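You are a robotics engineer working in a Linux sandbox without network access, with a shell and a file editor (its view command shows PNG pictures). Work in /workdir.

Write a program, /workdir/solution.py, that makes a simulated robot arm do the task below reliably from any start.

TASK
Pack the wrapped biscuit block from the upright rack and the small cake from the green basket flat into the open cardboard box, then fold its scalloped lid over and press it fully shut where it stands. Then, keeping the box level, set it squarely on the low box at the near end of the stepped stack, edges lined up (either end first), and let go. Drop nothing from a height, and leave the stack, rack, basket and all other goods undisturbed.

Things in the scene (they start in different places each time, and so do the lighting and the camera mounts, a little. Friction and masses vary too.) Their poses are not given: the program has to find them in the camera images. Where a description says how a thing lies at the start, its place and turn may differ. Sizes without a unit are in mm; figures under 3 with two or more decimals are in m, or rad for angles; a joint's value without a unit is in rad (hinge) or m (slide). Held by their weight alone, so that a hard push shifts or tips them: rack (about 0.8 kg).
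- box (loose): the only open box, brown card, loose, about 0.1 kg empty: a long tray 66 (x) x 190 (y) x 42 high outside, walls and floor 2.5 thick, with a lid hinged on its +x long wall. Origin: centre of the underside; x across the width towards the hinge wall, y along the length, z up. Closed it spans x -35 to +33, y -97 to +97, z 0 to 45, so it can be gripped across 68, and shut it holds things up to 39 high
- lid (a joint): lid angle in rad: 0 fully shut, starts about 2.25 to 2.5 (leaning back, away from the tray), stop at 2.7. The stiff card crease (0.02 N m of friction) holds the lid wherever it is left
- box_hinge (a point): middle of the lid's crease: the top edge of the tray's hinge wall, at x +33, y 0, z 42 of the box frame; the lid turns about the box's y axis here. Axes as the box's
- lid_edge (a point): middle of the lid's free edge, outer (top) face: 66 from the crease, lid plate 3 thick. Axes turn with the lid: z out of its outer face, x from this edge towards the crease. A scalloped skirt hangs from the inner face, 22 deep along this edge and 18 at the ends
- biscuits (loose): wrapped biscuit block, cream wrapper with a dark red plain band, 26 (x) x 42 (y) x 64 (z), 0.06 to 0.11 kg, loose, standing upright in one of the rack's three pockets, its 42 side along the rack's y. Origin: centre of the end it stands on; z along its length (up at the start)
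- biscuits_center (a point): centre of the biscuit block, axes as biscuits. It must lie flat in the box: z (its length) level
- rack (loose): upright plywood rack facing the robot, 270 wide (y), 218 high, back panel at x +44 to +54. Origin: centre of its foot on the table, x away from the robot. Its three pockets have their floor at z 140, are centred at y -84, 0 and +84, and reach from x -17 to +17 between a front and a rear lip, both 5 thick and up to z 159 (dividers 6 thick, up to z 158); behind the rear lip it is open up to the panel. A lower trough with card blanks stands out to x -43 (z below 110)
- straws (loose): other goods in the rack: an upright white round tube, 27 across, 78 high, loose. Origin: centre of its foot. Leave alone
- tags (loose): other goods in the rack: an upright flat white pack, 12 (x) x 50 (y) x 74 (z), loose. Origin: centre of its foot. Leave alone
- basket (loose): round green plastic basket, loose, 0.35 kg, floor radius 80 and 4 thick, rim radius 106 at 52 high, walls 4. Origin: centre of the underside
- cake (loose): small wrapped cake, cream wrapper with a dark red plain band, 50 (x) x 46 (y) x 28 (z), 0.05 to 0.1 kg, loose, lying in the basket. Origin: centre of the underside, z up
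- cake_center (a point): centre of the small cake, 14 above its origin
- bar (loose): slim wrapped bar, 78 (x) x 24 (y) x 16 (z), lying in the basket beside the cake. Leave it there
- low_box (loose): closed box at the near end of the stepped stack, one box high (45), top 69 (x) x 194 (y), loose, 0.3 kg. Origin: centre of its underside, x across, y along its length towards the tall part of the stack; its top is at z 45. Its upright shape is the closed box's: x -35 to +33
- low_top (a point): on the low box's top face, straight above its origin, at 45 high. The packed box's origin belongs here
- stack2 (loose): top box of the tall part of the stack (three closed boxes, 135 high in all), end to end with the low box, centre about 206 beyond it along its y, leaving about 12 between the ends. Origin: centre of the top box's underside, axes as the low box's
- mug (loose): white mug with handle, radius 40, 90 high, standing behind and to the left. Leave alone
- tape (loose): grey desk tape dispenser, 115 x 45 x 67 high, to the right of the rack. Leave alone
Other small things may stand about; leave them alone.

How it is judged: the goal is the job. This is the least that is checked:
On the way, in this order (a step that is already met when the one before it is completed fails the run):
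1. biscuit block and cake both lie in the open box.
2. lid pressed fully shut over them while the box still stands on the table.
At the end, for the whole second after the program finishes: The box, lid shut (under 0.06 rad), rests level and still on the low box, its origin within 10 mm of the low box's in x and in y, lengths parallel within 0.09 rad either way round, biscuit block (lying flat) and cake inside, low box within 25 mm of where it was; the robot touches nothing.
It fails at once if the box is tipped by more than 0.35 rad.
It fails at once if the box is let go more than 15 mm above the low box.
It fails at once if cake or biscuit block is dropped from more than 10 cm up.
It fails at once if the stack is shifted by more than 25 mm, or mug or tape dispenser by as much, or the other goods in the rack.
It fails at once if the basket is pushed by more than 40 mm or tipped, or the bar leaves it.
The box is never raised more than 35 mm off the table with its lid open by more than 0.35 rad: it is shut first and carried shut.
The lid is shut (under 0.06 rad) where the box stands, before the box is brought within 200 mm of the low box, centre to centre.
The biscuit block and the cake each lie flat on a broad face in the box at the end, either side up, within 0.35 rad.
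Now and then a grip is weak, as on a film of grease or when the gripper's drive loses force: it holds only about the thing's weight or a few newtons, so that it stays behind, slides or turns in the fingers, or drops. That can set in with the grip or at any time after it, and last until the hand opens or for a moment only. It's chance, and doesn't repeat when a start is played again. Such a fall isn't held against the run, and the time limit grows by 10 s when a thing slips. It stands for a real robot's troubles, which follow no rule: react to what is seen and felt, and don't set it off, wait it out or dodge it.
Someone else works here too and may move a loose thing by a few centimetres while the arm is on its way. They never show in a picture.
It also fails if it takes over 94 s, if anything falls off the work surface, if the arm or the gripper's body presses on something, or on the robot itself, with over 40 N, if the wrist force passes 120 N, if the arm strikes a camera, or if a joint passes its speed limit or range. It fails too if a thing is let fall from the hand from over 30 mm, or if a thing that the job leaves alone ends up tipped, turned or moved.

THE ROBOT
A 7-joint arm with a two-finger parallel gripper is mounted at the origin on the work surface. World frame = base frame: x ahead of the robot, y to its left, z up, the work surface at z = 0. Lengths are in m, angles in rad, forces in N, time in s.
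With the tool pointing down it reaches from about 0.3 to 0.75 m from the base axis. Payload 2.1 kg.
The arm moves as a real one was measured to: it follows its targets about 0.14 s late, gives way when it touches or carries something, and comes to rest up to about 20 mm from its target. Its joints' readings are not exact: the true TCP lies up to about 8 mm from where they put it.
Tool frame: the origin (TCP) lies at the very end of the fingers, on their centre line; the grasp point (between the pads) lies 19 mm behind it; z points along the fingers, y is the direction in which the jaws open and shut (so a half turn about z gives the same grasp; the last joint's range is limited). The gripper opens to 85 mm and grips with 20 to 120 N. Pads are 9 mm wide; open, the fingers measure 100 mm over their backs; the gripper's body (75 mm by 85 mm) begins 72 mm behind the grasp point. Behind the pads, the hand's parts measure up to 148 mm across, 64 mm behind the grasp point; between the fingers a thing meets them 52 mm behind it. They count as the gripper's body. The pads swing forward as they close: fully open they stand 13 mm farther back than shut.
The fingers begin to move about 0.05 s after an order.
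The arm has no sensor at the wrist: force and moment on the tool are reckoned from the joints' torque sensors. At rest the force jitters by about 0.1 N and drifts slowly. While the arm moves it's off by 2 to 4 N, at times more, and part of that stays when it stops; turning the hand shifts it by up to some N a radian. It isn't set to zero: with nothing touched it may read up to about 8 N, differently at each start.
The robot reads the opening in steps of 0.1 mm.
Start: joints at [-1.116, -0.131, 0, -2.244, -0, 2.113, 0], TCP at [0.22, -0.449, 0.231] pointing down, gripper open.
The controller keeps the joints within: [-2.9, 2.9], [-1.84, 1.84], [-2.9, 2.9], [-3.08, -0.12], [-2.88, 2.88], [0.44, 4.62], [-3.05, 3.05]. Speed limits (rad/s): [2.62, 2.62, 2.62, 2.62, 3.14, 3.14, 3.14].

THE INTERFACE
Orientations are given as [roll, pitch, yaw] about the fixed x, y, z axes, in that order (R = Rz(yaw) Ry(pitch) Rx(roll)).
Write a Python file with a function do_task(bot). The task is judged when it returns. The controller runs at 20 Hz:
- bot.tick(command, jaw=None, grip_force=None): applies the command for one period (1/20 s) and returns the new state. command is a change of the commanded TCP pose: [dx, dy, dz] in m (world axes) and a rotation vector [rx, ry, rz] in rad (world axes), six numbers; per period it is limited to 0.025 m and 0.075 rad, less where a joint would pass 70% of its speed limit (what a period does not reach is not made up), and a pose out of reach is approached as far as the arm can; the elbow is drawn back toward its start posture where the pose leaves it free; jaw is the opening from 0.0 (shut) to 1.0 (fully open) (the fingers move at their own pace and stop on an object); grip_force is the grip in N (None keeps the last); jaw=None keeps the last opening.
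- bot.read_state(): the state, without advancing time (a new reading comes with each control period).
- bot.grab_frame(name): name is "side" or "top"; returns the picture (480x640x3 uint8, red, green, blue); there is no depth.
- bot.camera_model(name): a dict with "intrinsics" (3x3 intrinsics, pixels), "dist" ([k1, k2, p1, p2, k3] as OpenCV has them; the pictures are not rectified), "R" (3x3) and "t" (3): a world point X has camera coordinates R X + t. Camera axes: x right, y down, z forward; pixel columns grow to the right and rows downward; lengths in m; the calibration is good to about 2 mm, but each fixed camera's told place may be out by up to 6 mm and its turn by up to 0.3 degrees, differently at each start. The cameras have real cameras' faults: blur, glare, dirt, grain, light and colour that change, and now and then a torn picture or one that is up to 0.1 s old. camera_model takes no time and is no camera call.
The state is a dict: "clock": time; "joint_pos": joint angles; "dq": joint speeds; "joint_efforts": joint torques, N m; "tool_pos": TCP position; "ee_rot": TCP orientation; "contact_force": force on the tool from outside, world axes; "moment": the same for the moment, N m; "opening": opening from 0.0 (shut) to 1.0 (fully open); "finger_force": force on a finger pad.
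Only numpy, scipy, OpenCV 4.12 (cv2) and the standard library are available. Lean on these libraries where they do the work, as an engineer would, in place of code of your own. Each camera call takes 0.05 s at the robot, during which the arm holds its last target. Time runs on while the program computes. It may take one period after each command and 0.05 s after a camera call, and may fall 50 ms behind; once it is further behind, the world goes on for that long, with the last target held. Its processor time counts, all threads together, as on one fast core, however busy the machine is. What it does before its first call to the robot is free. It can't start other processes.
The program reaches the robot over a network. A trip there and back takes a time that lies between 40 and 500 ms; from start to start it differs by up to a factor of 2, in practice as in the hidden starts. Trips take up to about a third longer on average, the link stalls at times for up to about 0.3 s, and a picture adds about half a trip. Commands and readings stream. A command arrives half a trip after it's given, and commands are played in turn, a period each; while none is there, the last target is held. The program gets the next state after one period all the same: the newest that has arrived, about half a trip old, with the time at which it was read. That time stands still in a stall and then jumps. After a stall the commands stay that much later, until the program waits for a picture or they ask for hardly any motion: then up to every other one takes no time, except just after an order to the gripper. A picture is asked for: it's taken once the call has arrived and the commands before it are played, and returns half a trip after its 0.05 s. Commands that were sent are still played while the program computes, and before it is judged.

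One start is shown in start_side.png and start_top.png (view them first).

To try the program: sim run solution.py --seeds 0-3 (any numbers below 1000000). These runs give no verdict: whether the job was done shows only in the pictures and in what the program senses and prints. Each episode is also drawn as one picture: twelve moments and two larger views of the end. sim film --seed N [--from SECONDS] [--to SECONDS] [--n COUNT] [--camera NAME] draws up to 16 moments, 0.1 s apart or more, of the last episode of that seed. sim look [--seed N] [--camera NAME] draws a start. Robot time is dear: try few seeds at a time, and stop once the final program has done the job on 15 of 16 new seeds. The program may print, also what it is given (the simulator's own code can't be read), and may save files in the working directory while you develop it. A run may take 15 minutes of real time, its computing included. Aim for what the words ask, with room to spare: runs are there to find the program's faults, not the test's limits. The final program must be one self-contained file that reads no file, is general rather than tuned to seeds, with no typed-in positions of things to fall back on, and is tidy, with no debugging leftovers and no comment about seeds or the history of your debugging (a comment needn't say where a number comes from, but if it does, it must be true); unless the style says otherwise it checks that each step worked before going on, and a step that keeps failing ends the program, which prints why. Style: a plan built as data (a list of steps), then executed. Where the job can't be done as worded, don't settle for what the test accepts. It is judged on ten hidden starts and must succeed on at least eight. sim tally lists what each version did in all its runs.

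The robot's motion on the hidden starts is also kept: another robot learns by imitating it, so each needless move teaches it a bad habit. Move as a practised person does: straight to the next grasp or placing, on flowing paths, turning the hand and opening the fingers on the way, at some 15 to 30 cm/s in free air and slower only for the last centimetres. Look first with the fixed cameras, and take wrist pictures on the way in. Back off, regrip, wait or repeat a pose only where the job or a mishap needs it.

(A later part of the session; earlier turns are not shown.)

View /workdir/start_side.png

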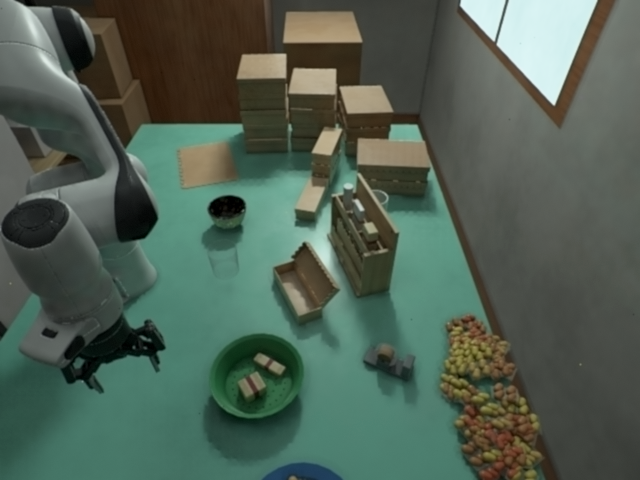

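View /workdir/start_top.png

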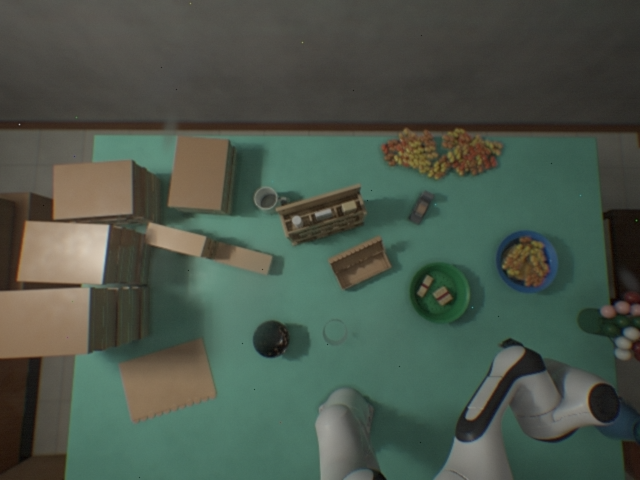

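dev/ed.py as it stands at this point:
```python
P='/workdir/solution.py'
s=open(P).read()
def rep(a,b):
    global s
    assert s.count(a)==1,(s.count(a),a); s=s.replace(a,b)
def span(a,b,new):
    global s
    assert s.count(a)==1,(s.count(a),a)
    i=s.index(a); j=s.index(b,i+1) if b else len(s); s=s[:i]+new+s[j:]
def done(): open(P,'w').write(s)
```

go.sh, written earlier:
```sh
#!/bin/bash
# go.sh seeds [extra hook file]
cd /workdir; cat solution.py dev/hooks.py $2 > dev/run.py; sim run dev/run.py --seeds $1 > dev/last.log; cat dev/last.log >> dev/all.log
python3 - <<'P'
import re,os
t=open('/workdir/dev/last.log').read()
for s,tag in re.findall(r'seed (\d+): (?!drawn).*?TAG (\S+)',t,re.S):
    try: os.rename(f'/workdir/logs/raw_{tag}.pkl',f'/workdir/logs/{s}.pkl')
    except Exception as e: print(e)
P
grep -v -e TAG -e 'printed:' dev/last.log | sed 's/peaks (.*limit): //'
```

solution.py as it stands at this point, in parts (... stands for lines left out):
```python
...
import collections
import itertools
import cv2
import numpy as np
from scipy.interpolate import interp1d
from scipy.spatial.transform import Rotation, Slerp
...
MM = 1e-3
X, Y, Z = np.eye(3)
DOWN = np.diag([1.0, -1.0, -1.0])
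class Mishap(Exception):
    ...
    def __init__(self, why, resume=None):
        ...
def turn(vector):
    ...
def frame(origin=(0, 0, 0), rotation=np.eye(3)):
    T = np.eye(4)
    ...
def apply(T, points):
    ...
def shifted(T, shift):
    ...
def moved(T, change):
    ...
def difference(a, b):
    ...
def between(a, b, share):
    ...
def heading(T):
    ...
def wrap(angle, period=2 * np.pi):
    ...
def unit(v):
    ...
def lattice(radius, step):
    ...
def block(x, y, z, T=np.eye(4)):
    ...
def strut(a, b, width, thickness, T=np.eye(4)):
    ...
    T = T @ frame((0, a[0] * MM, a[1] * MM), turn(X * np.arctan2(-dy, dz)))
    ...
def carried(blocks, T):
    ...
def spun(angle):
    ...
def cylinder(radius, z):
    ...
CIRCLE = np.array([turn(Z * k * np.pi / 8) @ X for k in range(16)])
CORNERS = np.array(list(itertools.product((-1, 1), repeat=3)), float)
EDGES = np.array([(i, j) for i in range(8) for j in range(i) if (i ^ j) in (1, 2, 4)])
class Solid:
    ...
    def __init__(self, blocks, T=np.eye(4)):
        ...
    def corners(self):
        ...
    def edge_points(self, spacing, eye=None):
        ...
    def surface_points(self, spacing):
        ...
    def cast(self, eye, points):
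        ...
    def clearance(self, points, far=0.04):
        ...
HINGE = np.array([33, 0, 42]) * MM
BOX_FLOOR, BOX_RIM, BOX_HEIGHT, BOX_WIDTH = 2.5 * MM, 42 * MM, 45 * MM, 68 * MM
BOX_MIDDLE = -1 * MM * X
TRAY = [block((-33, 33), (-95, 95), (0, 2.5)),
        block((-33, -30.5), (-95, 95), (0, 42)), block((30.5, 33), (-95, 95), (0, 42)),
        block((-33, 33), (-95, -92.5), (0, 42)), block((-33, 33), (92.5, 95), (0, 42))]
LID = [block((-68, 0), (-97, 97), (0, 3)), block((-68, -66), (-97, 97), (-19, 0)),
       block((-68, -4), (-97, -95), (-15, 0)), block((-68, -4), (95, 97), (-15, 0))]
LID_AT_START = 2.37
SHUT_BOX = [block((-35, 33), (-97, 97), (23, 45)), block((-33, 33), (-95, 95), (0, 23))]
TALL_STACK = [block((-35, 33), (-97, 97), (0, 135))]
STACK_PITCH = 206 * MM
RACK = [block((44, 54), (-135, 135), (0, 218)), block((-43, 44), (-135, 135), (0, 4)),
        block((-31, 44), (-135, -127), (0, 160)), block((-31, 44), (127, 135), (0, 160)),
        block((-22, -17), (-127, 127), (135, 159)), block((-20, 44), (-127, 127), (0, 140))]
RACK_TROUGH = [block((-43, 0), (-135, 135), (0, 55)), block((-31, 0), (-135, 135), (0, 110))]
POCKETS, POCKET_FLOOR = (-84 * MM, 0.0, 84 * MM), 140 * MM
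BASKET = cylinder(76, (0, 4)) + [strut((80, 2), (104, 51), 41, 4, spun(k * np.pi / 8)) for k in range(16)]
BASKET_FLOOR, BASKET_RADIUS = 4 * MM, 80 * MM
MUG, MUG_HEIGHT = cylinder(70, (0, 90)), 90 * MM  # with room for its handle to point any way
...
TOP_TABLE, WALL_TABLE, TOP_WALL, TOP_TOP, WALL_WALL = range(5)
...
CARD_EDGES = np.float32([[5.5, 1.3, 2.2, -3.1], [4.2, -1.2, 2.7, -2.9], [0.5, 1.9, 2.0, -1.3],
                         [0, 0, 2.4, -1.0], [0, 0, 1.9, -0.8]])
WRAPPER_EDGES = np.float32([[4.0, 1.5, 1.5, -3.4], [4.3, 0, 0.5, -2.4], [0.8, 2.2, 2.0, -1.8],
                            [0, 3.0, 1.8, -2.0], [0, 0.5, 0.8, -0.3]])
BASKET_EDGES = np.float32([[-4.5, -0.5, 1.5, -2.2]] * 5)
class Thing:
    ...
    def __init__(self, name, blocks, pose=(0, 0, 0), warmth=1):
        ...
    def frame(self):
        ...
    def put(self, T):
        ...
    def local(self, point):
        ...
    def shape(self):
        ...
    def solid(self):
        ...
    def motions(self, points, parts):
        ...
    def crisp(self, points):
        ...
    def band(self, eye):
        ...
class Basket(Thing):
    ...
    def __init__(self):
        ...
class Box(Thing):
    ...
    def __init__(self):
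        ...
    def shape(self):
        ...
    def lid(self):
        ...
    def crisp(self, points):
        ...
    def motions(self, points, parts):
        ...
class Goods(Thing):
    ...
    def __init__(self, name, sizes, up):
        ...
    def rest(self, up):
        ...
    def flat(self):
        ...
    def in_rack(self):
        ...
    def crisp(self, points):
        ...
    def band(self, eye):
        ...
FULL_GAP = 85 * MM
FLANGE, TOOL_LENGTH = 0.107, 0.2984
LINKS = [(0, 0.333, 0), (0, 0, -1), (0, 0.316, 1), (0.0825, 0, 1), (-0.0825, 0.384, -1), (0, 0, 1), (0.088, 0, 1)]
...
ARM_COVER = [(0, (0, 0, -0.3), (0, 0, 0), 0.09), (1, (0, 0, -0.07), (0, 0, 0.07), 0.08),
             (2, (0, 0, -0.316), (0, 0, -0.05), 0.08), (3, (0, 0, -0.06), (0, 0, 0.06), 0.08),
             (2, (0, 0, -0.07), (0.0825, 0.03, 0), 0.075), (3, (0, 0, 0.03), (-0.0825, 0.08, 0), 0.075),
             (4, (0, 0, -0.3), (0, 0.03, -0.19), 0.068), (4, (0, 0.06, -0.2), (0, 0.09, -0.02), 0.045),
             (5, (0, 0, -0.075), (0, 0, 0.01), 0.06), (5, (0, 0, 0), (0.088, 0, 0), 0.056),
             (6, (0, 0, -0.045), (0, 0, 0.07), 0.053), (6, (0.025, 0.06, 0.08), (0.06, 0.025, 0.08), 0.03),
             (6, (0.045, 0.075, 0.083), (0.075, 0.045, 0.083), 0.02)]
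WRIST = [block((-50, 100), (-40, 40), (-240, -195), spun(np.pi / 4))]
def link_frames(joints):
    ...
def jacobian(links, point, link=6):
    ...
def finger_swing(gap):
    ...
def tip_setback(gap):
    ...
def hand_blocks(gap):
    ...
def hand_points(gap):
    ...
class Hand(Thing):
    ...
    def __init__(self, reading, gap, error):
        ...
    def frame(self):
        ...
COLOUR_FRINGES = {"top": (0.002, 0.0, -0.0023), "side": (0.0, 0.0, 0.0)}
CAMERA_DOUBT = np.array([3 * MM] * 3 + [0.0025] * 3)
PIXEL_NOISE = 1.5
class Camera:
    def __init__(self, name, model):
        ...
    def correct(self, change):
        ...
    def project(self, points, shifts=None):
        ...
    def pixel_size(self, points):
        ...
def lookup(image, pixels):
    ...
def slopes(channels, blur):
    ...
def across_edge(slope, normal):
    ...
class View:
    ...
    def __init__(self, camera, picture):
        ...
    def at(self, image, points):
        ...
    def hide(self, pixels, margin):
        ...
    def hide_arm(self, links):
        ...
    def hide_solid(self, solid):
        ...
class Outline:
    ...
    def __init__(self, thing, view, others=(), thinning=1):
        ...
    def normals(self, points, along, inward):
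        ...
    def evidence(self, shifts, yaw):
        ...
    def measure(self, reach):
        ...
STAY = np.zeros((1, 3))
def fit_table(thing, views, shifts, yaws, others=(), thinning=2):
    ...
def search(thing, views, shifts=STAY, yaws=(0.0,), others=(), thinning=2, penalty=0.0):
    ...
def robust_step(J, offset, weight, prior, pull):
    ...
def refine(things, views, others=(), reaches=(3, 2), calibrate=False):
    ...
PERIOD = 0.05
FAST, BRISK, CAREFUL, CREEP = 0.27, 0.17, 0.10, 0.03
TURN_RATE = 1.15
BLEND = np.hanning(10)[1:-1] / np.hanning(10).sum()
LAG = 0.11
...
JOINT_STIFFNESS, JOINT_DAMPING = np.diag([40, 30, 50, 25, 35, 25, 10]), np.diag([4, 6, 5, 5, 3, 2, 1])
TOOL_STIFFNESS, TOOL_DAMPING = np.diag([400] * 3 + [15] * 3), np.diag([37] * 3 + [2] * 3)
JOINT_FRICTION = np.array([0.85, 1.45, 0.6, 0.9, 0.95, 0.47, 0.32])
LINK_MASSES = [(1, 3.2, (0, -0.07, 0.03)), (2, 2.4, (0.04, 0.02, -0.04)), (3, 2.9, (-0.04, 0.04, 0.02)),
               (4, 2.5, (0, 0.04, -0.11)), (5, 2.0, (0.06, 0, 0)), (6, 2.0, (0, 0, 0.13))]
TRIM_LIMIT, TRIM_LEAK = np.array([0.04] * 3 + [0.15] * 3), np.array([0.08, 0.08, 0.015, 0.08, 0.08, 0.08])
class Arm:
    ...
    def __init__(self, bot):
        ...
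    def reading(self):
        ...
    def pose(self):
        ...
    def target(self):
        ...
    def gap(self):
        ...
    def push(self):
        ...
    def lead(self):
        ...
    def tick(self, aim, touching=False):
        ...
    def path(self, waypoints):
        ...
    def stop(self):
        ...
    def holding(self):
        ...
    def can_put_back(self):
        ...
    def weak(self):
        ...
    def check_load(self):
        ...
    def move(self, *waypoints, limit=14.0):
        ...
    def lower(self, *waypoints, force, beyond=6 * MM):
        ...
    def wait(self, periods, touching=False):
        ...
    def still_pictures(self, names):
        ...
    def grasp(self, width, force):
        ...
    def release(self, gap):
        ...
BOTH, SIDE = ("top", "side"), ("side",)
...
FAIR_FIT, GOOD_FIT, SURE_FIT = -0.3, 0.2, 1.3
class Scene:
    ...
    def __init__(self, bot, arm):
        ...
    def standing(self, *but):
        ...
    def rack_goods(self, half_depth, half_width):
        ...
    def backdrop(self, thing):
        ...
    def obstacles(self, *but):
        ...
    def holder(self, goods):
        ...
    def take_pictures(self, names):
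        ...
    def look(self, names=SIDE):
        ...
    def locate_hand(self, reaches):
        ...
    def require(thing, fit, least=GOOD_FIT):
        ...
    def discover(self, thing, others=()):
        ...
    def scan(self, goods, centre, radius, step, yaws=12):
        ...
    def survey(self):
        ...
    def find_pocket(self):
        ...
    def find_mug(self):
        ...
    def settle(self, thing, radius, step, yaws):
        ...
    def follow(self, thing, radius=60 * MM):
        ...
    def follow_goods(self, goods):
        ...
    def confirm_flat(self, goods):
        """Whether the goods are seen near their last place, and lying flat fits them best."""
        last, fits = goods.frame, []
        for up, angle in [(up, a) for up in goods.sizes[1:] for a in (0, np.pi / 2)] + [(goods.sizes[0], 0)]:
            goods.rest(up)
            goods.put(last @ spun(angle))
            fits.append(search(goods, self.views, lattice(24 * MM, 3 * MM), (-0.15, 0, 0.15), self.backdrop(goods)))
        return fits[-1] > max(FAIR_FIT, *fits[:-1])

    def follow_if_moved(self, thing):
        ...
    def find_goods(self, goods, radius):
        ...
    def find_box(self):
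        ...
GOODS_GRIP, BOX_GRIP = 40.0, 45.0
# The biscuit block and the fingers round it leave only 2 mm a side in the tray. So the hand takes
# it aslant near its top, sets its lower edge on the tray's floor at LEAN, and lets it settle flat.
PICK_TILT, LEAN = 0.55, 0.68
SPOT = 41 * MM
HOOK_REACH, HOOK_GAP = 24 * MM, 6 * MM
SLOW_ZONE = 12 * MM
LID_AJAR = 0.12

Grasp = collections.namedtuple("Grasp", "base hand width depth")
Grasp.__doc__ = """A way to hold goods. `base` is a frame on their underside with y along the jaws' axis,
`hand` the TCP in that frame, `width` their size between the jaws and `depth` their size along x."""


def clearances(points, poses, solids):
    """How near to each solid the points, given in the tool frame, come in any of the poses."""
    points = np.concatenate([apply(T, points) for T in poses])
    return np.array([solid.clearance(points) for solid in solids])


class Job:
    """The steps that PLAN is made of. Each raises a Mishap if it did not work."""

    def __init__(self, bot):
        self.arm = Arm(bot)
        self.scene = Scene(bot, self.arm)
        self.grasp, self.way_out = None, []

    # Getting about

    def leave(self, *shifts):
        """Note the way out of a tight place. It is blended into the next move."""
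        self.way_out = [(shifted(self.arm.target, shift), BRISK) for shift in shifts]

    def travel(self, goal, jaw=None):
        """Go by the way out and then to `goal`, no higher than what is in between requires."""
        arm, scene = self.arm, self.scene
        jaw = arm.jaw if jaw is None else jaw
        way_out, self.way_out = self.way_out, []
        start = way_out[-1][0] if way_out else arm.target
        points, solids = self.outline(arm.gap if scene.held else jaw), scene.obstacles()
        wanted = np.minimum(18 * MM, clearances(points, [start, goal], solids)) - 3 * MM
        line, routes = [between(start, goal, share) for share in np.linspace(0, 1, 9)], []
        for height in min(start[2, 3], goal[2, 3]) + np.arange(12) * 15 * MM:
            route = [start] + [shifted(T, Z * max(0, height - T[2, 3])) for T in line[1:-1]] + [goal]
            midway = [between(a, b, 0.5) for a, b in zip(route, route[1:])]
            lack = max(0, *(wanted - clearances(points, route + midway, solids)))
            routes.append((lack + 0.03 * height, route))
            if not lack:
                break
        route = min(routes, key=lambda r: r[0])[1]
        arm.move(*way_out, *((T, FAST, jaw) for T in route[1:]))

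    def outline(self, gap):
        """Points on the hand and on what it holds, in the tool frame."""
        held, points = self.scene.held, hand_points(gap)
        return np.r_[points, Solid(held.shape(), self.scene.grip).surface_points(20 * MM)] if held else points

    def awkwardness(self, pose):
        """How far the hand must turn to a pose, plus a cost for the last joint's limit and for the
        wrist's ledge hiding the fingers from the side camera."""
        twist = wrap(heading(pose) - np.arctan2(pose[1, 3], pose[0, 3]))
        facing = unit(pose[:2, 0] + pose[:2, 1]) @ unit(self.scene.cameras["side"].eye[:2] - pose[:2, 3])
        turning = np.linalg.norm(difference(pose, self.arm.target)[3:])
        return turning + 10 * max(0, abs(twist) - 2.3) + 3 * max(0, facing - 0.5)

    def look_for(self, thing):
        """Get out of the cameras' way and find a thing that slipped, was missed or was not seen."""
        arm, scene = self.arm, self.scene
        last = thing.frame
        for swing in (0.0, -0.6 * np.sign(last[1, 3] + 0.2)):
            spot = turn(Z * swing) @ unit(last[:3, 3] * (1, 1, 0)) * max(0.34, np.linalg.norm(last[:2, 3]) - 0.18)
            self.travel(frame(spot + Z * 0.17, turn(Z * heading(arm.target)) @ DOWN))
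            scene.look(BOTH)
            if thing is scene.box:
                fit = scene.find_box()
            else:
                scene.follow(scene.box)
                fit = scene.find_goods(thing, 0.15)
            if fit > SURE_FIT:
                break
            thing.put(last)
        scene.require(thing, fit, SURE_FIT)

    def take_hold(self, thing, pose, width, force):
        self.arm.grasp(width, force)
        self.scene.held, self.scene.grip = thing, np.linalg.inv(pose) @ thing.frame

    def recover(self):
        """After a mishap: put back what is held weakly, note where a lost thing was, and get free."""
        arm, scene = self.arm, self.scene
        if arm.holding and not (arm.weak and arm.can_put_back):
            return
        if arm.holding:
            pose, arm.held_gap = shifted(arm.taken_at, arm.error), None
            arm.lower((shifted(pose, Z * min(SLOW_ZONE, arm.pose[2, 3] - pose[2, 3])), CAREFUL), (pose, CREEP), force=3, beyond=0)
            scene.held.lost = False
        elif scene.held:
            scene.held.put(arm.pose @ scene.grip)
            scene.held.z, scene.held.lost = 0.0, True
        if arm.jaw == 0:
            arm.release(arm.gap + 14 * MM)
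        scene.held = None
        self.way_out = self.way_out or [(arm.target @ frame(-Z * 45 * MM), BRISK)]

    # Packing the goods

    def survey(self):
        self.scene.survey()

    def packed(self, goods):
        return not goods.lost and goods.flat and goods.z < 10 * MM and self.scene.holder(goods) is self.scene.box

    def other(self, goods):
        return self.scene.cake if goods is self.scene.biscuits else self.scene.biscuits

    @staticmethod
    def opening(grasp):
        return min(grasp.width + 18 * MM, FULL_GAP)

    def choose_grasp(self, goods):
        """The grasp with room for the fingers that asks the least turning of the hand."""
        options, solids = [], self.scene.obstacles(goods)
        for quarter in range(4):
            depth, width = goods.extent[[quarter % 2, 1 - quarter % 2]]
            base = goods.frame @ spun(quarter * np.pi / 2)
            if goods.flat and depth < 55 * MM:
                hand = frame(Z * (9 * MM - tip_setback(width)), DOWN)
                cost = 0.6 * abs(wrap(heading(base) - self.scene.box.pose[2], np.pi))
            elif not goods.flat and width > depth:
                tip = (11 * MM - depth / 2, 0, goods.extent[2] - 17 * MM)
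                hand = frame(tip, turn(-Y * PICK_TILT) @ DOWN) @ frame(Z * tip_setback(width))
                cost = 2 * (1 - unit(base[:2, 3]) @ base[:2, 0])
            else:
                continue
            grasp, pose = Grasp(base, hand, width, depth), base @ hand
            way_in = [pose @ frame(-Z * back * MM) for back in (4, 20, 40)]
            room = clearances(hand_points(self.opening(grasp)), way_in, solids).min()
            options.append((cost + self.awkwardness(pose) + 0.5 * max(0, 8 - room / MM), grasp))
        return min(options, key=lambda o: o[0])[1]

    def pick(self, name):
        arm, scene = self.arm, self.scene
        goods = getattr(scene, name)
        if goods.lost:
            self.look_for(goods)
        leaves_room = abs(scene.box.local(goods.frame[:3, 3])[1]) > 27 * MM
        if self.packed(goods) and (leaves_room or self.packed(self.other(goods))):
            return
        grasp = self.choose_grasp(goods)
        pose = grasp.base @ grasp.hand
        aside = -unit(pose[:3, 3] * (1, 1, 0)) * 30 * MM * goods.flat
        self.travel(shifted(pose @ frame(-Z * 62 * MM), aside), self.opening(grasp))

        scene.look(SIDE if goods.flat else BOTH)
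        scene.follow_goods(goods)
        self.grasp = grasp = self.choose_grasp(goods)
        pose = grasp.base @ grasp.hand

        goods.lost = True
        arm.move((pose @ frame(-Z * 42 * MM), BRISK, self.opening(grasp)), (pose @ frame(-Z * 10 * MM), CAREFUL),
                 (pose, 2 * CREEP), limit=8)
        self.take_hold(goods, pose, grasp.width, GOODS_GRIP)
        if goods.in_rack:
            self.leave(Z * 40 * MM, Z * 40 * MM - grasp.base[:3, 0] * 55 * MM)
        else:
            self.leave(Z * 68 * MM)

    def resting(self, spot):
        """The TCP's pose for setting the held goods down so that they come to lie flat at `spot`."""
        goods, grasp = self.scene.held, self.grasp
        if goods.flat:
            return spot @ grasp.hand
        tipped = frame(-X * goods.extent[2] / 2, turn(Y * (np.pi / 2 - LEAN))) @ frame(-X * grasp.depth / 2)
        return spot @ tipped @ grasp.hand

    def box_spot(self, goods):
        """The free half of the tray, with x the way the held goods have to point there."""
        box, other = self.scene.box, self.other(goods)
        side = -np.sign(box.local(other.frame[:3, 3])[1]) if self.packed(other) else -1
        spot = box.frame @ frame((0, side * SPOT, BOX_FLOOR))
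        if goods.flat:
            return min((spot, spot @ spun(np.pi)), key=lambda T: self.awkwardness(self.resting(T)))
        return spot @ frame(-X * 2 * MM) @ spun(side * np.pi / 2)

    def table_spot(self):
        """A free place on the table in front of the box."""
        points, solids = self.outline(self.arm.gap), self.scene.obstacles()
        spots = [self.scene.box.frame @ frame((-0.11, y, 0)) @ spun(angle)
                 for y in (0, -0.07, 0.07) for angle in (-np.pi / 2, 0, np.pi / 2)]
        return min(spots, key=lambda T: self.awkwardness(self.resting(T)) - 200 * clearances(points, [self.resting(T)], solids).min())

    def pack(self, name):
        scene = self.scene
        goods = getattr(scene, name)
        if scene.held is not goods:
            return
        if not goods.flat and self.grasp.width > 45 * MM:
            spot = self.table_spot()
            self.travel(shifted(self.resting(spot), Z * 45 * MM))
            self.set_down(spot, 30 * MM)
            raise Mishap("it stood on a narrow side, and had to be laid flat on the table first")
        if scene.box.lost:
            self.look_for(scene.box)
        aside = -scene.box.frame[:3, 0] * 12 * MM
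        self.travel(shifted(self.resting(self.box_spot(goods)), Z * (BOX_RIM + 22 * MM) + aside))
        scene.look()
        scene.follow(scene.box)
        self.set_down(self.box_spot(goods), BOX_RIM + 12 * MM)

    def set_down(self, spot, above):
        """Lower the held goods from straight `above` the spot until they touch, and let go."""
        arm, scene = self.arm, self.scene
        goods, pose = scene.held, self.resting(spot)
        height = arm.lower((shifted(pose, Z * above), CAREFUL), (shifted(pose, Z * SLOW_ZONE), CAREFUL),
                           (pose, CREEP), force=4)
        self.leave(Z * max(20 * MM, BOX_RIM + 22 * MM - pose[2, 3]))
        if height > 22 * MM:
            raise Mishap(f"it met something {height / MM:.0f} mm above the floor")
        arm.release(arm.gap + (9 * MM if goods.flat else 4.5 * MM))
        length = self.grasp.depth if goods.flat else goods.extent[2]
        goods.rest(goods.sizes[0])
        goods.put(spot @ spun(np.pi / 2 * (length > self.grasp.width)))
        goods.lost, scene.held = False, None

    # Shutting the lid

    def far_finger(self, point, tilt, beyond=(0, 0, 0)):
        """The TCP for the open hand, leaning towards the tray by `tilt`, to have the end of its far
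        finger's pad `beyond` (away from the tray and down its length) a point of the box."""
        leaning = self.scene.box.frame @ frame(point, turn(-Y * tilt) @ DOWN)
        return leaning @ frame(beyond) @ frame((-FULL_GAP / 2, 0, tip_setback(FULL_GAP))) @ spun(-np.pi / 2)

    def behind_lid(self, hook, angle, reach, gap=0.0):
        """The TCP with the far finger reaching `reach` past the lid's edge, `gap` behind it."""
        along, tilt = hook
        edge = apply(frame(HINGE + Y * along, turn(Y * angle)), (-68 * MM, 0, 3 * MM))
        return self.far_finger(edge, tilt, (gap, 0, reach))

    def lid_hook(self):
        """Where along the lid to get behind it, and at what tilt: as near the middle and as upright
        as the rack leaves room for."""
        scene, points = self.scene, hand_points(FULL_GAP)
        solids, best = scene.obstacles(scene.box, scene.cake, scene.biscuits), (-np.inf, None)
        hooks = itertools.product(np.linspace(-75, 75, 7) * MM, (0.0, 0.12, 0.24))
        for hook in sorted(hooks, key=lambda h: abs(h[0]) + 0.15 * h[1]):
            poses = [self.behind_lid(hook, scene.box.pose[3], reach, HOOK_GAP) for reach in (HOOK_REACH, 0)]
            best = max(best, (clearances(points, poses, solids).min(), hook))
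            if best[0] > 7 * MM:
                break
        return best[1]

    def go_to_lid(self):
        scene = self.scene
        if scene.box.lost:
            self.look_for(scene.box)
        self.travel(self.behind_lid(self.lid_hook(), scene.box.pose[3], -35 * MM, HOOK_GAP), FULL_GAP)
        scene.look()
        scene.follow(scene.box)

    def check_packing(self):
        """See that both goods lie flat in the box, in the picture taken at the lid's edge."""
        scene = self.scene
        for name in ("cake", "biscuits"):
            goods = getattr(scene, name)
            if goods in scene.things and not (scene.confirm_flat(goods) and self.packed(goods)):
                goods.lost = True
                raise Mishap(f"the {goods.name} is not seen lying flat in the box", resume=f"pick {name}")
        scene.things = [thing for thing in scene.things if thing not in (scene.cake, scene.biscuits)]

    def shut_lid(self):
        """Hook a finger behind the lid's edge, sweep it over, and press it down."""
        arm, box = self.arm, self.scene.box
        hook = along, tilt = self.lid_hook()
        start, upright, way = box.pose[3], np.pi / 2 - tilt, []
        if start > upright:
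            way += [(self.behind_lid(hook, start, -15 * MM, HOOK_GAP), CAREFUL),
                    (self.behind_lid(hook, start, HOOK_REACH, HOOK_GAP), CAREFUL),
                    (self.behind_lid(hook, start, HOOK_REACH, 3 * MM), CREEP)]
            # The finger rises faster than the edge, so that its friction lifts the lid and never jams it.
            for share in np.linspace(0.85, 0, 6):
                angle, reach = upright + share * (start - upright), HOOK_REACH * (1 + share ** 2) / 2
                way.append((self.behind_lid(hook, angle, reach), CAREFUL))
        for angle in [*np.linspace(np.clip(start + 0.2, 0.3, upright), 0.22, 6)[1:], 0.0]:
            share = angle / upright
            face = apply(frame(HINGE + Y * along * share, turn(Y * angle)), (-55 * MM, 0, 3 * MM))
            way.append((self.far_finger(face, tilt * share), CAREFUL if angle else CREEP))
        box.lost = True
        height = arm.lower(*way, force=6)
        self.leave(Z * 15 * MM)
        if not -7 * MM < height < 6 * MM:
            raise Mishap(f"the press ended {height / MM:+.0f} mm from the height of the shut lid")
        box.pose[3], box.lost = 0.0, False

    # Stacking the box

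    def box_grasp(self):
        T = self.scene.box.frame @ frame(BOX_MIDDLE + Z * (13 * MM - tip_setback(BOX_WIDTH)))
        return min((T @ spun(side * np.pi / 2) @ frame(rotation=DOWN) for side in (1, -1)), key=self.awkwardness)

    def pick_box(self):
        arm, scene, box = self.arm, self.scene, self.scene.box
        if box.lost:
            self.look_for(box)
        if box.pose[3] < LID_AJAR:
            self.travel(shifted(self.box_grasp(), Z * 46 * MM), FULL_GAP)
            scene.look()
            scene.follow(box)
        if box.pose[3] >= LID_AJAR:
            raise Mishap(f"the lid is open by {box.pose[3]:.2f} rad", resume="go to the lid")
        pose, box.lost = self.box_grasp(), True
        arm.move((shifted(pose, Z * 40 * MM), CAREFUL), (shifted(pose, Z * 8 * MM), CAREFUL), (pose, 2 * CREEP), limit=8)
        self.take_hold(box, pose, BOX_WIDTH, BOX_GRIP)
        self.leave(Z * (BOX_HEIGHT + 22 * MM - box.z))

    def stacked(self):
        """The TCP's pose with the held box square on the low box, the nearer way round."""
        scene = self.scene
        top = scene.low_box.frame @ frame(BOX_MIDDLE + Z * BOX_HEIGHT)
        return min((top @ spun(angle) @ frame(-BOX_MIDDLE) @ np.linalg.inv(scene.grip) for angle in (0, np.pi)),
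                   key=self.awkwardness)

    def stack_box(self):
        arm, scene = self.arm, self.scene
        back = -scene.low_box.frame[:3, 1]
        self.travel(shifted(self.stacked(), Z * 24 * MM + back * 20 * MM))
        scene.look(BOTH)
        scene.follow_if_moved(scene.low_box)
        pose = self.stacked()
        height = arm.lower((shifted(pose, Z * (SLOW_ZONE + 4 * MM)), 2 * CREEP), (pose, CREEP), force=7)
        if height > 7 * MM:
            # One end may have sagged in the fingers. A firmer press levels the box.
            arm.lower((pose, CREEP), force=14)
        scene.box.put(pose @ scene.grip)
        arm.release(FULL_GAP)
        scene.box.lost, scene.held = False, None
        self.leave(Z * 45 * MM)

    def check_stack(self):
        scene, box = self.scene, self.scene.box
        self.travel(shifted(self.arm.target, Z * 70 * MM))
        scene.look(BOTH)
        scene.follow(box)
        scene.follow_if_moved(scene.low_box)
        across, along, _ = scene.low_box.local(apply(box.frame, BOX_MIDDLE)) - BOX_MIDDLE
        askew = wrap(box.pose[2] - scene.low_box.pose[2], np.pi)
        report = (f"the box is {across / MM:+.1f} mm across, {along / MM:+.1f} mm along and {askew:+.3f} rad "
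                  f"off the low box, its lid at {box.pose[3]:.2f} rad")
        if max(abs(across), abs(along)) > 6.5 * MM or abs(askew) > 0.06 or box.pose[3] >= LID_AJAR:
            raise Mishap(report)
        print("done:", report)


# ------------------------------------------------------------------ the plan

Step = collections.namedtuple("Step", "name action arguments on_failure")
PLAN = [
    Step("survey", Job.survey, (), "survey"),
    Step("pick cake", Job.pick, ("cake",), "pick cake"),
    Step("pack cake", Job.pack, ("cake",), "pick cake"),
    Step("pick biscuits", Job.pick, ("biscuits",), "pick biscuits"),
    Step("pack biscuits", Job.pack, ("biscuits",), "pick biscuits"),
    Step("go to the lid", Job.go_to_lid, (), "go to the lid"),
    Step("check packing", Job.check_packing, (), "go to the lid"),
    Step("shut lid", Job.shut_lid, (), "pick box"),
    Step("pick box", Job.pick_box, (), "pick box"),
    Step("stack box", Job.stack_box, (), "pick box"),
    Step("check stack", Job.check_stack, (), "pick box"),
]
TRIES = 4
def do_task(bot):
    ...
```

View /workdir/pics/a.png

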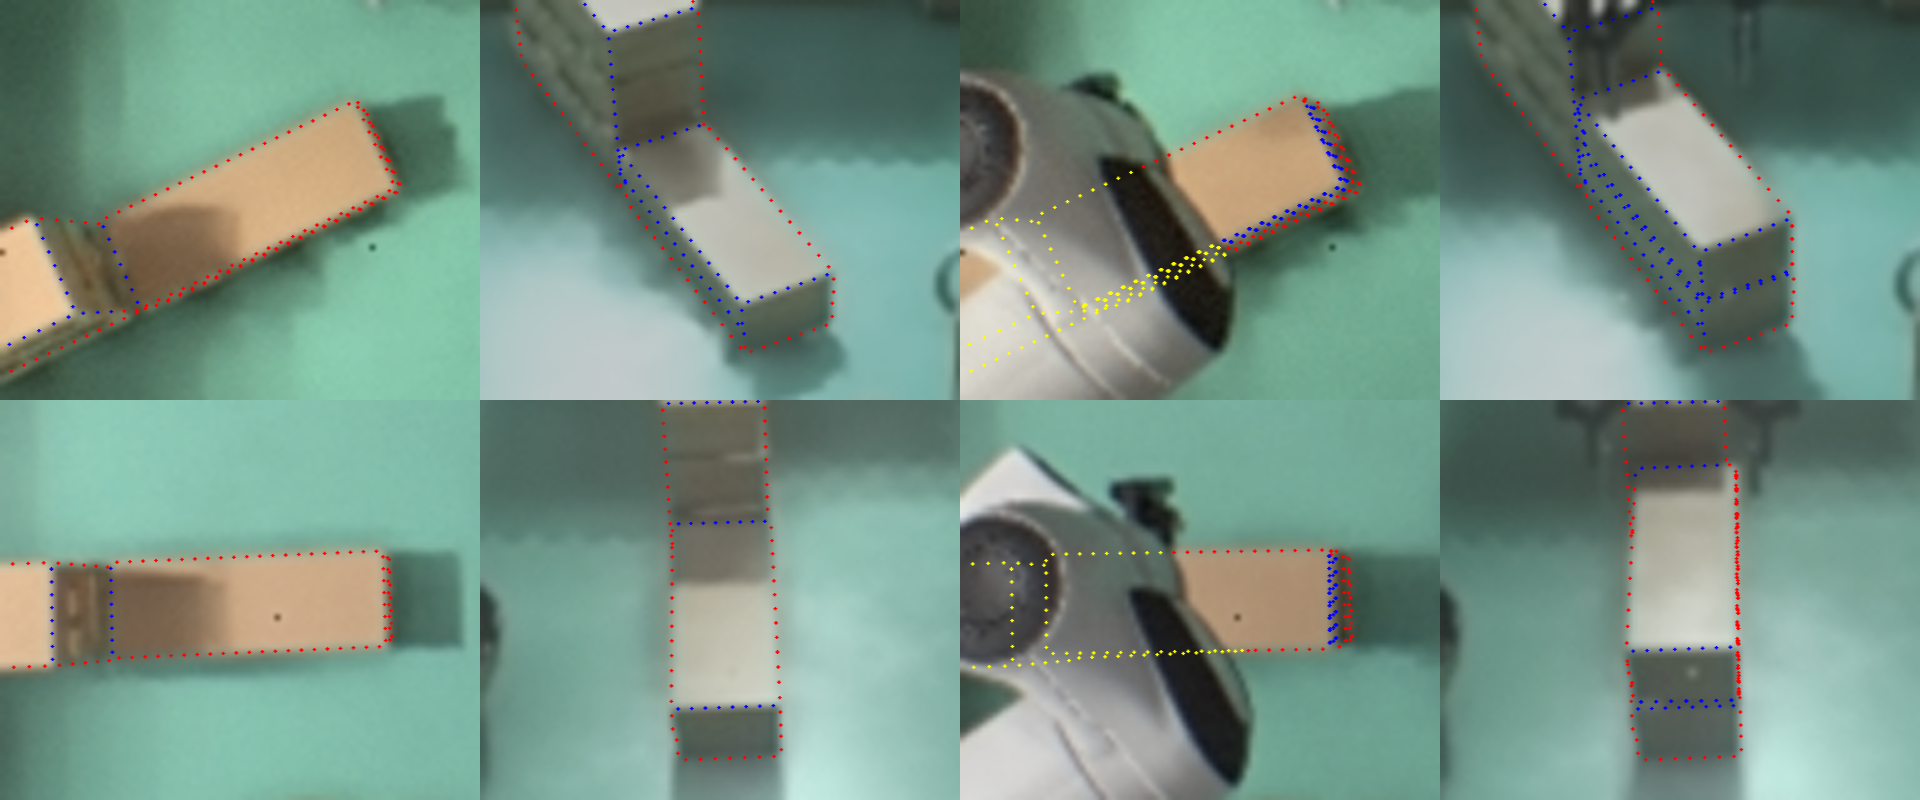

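```bash
cd /workdir/dev && export OMP_NUM_THREADS=1 OPENBLAS_NUM_THREADS=1 && cat > e.py <<'E'
from ed import *
rep('''        """Whether the goods are seen near their last place, and lying flat fits them best."""''',
'''        """Whether the goods are seen near where they were laid, and no other way up fits clearly better."""''')
rep('''        return fits[-1] > max(FAIR_FIT, *fits[:-1])''','''        return fits[-1] > max(FAIR_FIT, max(fits[:-1]) - 0.3)''')
rep('''        self.grasp, self.way_out = None, []
''','''        self.grasp, self.way_out, self.seen_packed = None, [], set()
''')
rep('''        if self.packed(goods) and (leaves_room or self.packed(self.other(goods))):
            return
''','''        if self.packed(goods) and (leaves_room or self.packed(self.other(goods))):
            self.seen_packed.add(name)
            return
''')
rep('''        for name in ("cake", "biscuits"):
            goods = getattr(scene, name)
            if goods in scene.things and not (scene.confirm_flat(goods) and self.packed(goods)):
                goods.lost = True
                raise Mishap(f"the {goods.name} is not seen lying flat in the box", resume=f"pick {name}")
''','''        for name in ("cake", "biscuits"):
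            goods = getattr(scene, name)
            if name not in self.seen_packed and not (scene.confirm_flat(goods) and self.packed(goods)):
                goods.lost = True
                raise Mishap(f"the {goods.name} is not seen lying flat in the box", resume=f"pick {name}")
            self.seen_packed.add(name)
''')
rep('''        height = arm.lower(*way, force=6)
        self.leave(Z * 15 * MM)
        if not -7 * MM < height < 6 * MM:
''','''        height = arm.lower(*way, force=6)
        if 2.5 * MM < height < 20 * MM:
            height = arm.lower(way[-1], force=10)
        self.leave(Z * 15 * MM)
        if not -7 * MM < height < 3.5 * MM:
''')
rep('LID_AJAR = 0.12\n','LID_AJAR = 0.2  # The cameras tell this from shut. Smaller angles show in the height of the press.\n')
rep('''Job.shut_lid, (), "pick box")''','''Job.shut_lid, (), "go to the lid")''')
done()
E
python3 e.py
cat > inj.py <<'E'

class Inj:
    """dev only: opens the jaws for a moment when a trigger holds"""
    def __init__(s,b): s.b=b; s.n=0; s.done=set(); s.t0=None
    def __getattr__(s,k): return getattr(s.b,k)
    def tick(s,c,jaw=None,grip_force=None):
        job=J['job']; h=job.scene.held; arm=job.arm
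        if h is None: s.p0=None
        elif s.p0 is None: s.p0=arm.reading[:3,3].copy()
        if h is not None and arm.held_gap:
            d=arm.reading[:3,3]-s.p0
            for i,(name,f) in enumerate(FAULTS):
                if i not in s.done and name==h.name:
                    if f(d,job): s.done.add(i); s.n=4; s.g=arm.gap+.006; ev('INJECT %s at %s'%(name,np.round(arm.pose[:3,3],3)))
                    break
        if s.n: s.n-=1; jaw=min(1,s.g/.085)
        return s.b.tick(c,jaw=jaw,grip_force=grip_force)
BOTWRAP=Inj
hz=lambda d:np.linalg.norm(d[:2])
E
(cat inj.py; echo "FAULTS=[('cake',lambda d,j:hz(d)>.12),('biscuit block',lambda d,j:d[2]>.002),('box',lambda d,j:hz(d)>.08)]") > i1.py
./go.sh 2 dev/i1.py; python3 show.py 2
```

```text
seed 2: ran (40.96 s, 3.35 s of it while the program computed)
  {'wrist_N': 7.79, 'joint_speed': 0.37}; upsets: ['box was moved 19 mm at 5.0 s']
    5.5 s, pack cake: it slipped out of the fingers
    20.1 s, pack biscuits: it slipped out of the fingers
    24.9 s, pick biscuits: the biscuit block is not to be seen (fit 0.77)
    29.5 s, pick biscuits: the biscuit block is not to be seen (fit 0.89)
    34.4 s, pick biscuits: the biscuit block is not to be seen (fit 0.85)
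    39.2 s, pick biscuits: the biscuit block is not to be seen (fit 0.57)
    giving up: 'pick biscuits' failed 4 times
seed 2 drawn, picture: /workdir/pics/film_30_2.png
1 run
seed 2
  0.0 == survey
  0.4 hand err [ 1.6  1.2 -1.2] miss [-0. -0.  0.] dq 0.002
  0.4 == pick cake
  2.2 hand err [ 0.7  0.8 -1.3] miss [-0.7  1.7 -2.7] dq 0.013
  2.2   bar fit 3.77 moved [0.4 0. ] [0.006]
  2.2   cake fit 3.59 moved [ 0.3 -0.1] [-0.01]
  3.8 grasp None gap 48.0 force 42.9 miss [ 0.7 -1.  -0.7 -3.2  0.2  1.3]
  3.8 == pack cake
  5.1 INJECT cake at [ 0.451 -0.28   0.072]
  5.9 == pick cake
  7.7 hand err [ 2.6  0.3 -1.1] miss [-2.5  0.8 -3.1] dq 0.004
  7.7   box fit 3.10 moved [16.3 -9.2] [-0.002 -0.001] lid 2.37
  7.7   cake fit 4.47 moved [-0.7 -1.7] [0.054]
  7.7   cake fit 4.45 moved [ 5.5 -1.9] [-0.28]
  7.7   cake fit 0.87 moved [2.1 0.9] [0.149]
  7.7   cake fit 0.02 moved [-1.2  3.6] [-0.025]
  7.7   cake fit 0.77 moved [-0.4  2. ] [0.013]
  7.7   cake fit 0.74 moved [-2.3  4.3] [0.216]
  7.7   cake fit -0.41 moved [4.5 0. ] [0.043]
  7.7   cake fit -0.35 moved [-1.7  5.9] [0.374]
 10.0 hand err [ 2.1  0.5 -0.9] miss [ 1.1  0.2 -2.4] dq 0.045
 10.0   cake fit 1.88 moved [ 0.3 -2.3] [0.054]
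 11.6 grasp None gap 44.0 force 41.5 miss [ 0.9 -1.2 -1.1 -1.  -1.7  0.3]
 11.6 == pack cake
 13.7 hand err [ 2.1 -0.  -1. ] miss [ 0.  -0.3 -2.3] dq 0.053
 13.7   box fit 0.93 moved [-0.6  1.1] [0.008 0.02 ] lid 2.39
 15.0 lower -> 1.8 miss [-0.  -0.1  1.8  0.5 -0.1 -0.6] push [-3.6  0.6  6.5]
 15.3 == pick biscuits
 17.4 hand err [ 2.1 -2.6 -2. ] miss [-0.1 -0.8 -2.3] dq 0.006
 17.4   rack fit 2.18 moved [-0.1 -0.2] [0.]
 17.4   biscuit block fit 2.59 moved [-0.6  1.9] [-0.025]
 19.0 grasp None gap 40.0 force 42.1 miss [ 1.6 -0.1  0.5 -1.2 -2.7  1.4]
 19.0 == pack biscuits
 19.6 INJECT biscuit block at [ 0.713 -0.082  0.191]
 20.8 == pick biscuits
 22.7 hand err [ 3.  -0.8 -0.8] miss [-4.8 -1.6  0.7] dq 0.005
 22.7   box fit 2.40 moved [-1.6  0.2] [0.074 0.158] lid 2.55
 22.7   biscuit block fit -1.32 moved [ 3.5 -6.1] [0.04] in box [-14. -17.   2.]
 22.7   biscuit block fit -0.14 moved [-6.5 -3.3] [-0.176] in box [-24. -18.   2.]
 22.7   biscuit block fit -1.53 moved [-1.1 -5.3] [0.269] in box [-16.  33.   2.]
 22.7   biscuit block fit -0.03 moved [-4.7 -8. ] [0.043] in box [-20. -27.   2.]
 22.7   biscuit block fit -0.26 moved [ 9.1 10.4] [0.244] in box [-12.  76.   2.]
 22.7   biscuit block fit 0.31 moved [-8.7 -5.8] [0.334] in box [-8. 66.  2.]
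 22.7   biscuit block fit -1.43 moved [ 2.3 -1.3] [-0.307] in box [ 1. 30. 36.]
 22.7   biscuit block fit -2.02 moved [5.9 4.3] [0.192] in box [-1. 29. 36.]
 22.7   biscuit block fit -1.12 moved [13.2 -3.8] [-0.151]
 24.9 hand err [ 3.   0.9 -0.9] miss [ 1.  -1.  -3.9] dq 0.014
 24.9   box fit 3.25 moved [0.2 0.4] [-0.004  0.021] lid 2.57
 24.9   biscuit block fit -0.04 moved [-4.6 -0.3] [0.12] in box [18. 74.  2.]
 24.9   biscuit block fit -1.33 moved [ 1.6 -2.6] [-0.219] in box [-11. -13.   2.]
 24.9   biscuit block fit -2.36 moved [-9.1 -8. ] [-0.021] in box [14. 71.  2.]
 24.9   biscuit block fit -0.08 moved [-5.8 -1.2] [-0.085] in box [16. 78.  2.]
 24.9   biscuit block fit 0.71 moved [2.9 0.9] [-0.368] in box [-9. 66.  2.]
 24.9   biscuit block fit 0.77 moved [-8.7 -5.3] [0.331] in box [-9. 66.  2.]
 24.9   biscuit block fit -0.47 moved [-2.6 -7.1] [-0.083] in box [15. 72. 36.]
 24.9   biscuit block fit -1.66 moved [-10.4   3.3] [0.19]
 24.9   biscuit block fit -1.20 moved [13.7 -2.5] [-0.115]
 24.9 == pick biscuits
 27.3 hand err [ 2.6 -0.7 -0.8] miss [ 2.  -2.8 -2.4] dq 0.003
 27.3   box fit 2.37 moved [-0.3  0.1] [-0.003 -0.002] lid 2.57
 27.3   biscuit block fit 0.49 moved [ 2. 10.] [0.126]
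 27.3   biscuit block fit 0.01 moved [-1.5  8.1] [0.06]
 27.3   biscuit block fit -1.77 moved [-0.4 -5.7] [0.311] in box [-15.  32.   2.]
 27.3   biscuit block fit -0.28 moved [-7.9 -6.9] [-0.177] in box [17. 66.  2.]
 27.3   biscuit block fit -0.15 moved [2.1 1.5] [-0.252] in box [-16.  65.   2.]
 27.3   biscuit block fit 0.34 moved [-8.3 -5.5] [0.328] in box [-9. 66.  2.]
 27.3   biscuit block fit -0.73 moved [-13.4   7.1] [0.134]
 27.3   biscuit block fit -1.17 moved [-3.1 -7.2] [-0.072] in box [14. 71. 36.]
 27.3   biscuit block fit -1.13 moved [13.1 -2. ] [-0.12]
 29.5 hand err [ 1.7  0.1 -0.9] miss [ 3.5  0.7 -4.1] dq 0.003
 29.5   box fit 3.28 moved [ 0.5 -0.2] [ 0.001 -0.005] lid 2.56
 29.5   biscuit block fit -1.04 moved [ 1.2 -1.3] [-0.238] in box [-12. -12.   2.]
 29.5   biscuit block fit -2.80 moved [ 0.5 -8.8] [-0.095] in box [-16. -21.   2.]
 29.5   biscuit block fit -0.68 moved [-9.  -6.4] [-0.179] in box [15. 66.  2.]
 29.5   biscuit block fit 0.57 moved [-4.2 -1.8] [-0.08] in box [17. 78.  2.]
 29.5   biscuit block fit 0.89 moved [-8.8 -5.3] [0.332] in box [-10.  66.   2.]
 29.5   biscuit block fit 0.68 moved [2.7 1. ] [-0.338] in box [-10.  66.   2.]
 29.5   biscuit block fit -0.29 moved [-0.6 -7.1] [-0.09] in box [16. 72. 36.]
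 29.5   biscuit block fit -1.83 moved [-6.6  3.6] [0.161]
 29.5   biscuit block fit -1.33 moved [12.8 -0.9] [-0.137]
 29.5 == pick biscuits
 32.1 hand err [ 1.5 -0.5 -0.5] miss [ 6.6  0.4 -6.3] dq 0.043
 32.1   box fit 2.30 moved [-0.4 -0.2] [0.    0.007] lid 2.57
 32.1   biscuit block fit 0.41 moved [ 2.9 11.4] [0.107]
 32.1   biscuit block fit 0.01 moved [-6.1  6. ] [-0.004]
 32.1   biscuit block fit -1.60 moved [-0.  -5.2] [0.279] in box [-15.  33.   2.]
 32.1   biscuit block fit -0.21 moved [ -2.  -10.7] [-0.152] in box [24. 65.  2.]
 32.1   biscuit block fit -0.19 moved [3.9 2.2] [-0.164] in box [-15.  66.   2.]
 32.1   biscuit block fit 0.10 moved [8.8 5.3] [0.264] in box [-9. 65.  2.]
 32.1   biscuit block fit -1.48 moved [-6.9 -9.9] [-0.054] in box [15. 57. 36.]
 32.1   biscuit block fit -0.85 moved [-6.   6.3] [-0.159]
 32.1   biscuit block fit -0.91 moved [13.7  2.3] [-0.125]
 34.4 hand err [ 2.1  0.2 -0.9] miss [ 3.1 -1.1 -5. ] dq 0.003
 34.4   box fit 3.27 moved [0.3 0.3] [ 0.    -0.002] lid 2.57
 34.4   biscuit block fit -0.15 moved [-3.8 -0.8] [0.091] in box [19. 73.  2.]
 34.4   biscuit block fit -3.08 moved [ 3.2 -3.9] [0.162] in box [-15. -16.   2.]
 34.4   biscuit block fit -1.00 moved [-9.6 -6.3] [-0.193] in box [15. 66.  2.]
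 34.4   biscuit block fit -0.83 moved [ 0.6 -0.7] [0.226] in box [-16.  38.   2.]
 34.4   biscuit block fit 0.67 moved [3.1 1. ] [-0.387] in box [-10.  66.   2.]
 34.4   biscuit block fit 0.85 moved [9.3 6.7] [0.326] in box [-9. 66.  2.]
 34.4   biscuit block fit -0.39 moved [-1.8 -7. ] [-0.095] in box [15. 72. 36.]
 34.4   biscuit block fit -1.88 moved [-6.5  3.6] [0.175]
 34.4   biscuit block fit -1.30 moved [13.2 -2. ] [-0.111]
 34.4 == pick biscuits
 36.9 hand err [ 2.4 -0.7 -0.6] miss [ 2.2 -2.1 -2.5] dq 0.005
 36.9   box fit 2.36 moved [-0.3  0.2] [0.    0.008] lid 2.58
 36.9   biscuit block fit 0.03 moved [0.6 7.8] [-0.132]
 36.9   biscuit block fit 0.18 moved [ 1.3 10.6] [0.147]
 36.9   biscuit block fit -1.85 moved [-0.5 -6.1] [0.305] in box [-15.  32.   2.]
 36.9   biscuit block fit -0.13 moved [-4.2 -8.4] [0.013] in box [-19. -28.   2.]
 36.9   biscuit block fit -0.21 moved [3.4 1.9] [-0.151] in box [-15.  66.   2.]
 36.9   biscuit block fit 0.27 moved [3.3 0.1] [-0.362] in box [-9. 66.  2.]
 36.9   biscuit block fit -1.90 moved [-4.1 -7. ] [-0.093] in box [13. 71. 36.]
 36.9   biscuit block fit -1.16 moved [-11.1   4.7] [0.154]
 36.9   biscuit block fit -1.18 moved [12.7 -0.9] [-0.18]
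 39.2 hand err [ 1.9  0.6 -0.5] miss [ 5.  -4.2 -5.1] dq 0.021
 39.2   box fit 3.25 moved [ 0.4 -0.5] [-0.001 -0.02 ] lid 2.55
 39.2   biscuit block fit -2.56 moved [ 3.7 -4.9] [-0.02] in box [ -9. -15.   2.]
 39.2   biscuit block fit -0.10 moved [-3.7 -0.7] [0.088] in box [19. 74.  2.]
 39.2   biscuit block fit -1.66 moved [-9.7 -5.5] [-0.165] in box [14. 67.  2.]
 39.2   biscuit block fit -0.45 moved [-5.6 -1.9] [-0.109] in box [15. 78.  2.]
 39.2   biscuit block fit 0.57 moved [2.5 1.4] [-0.306] in box [-10.  67.   2.]
 39.2   biscuit block fit -0.17 moved [4.9 5.1] [-0.168] in box [-15.  69.   2.]
 39.2   biscuit block fit -0.47 moved [-0.7 -7.4] [-0.098] in box [16. 72. 36.]
 39.2   biscuit block fit -1.86 moved [-10.3   4.2] [0.228]
 39.2   biscuit block fit -1.07 moved [13.6  1.5] [-0.13]
```

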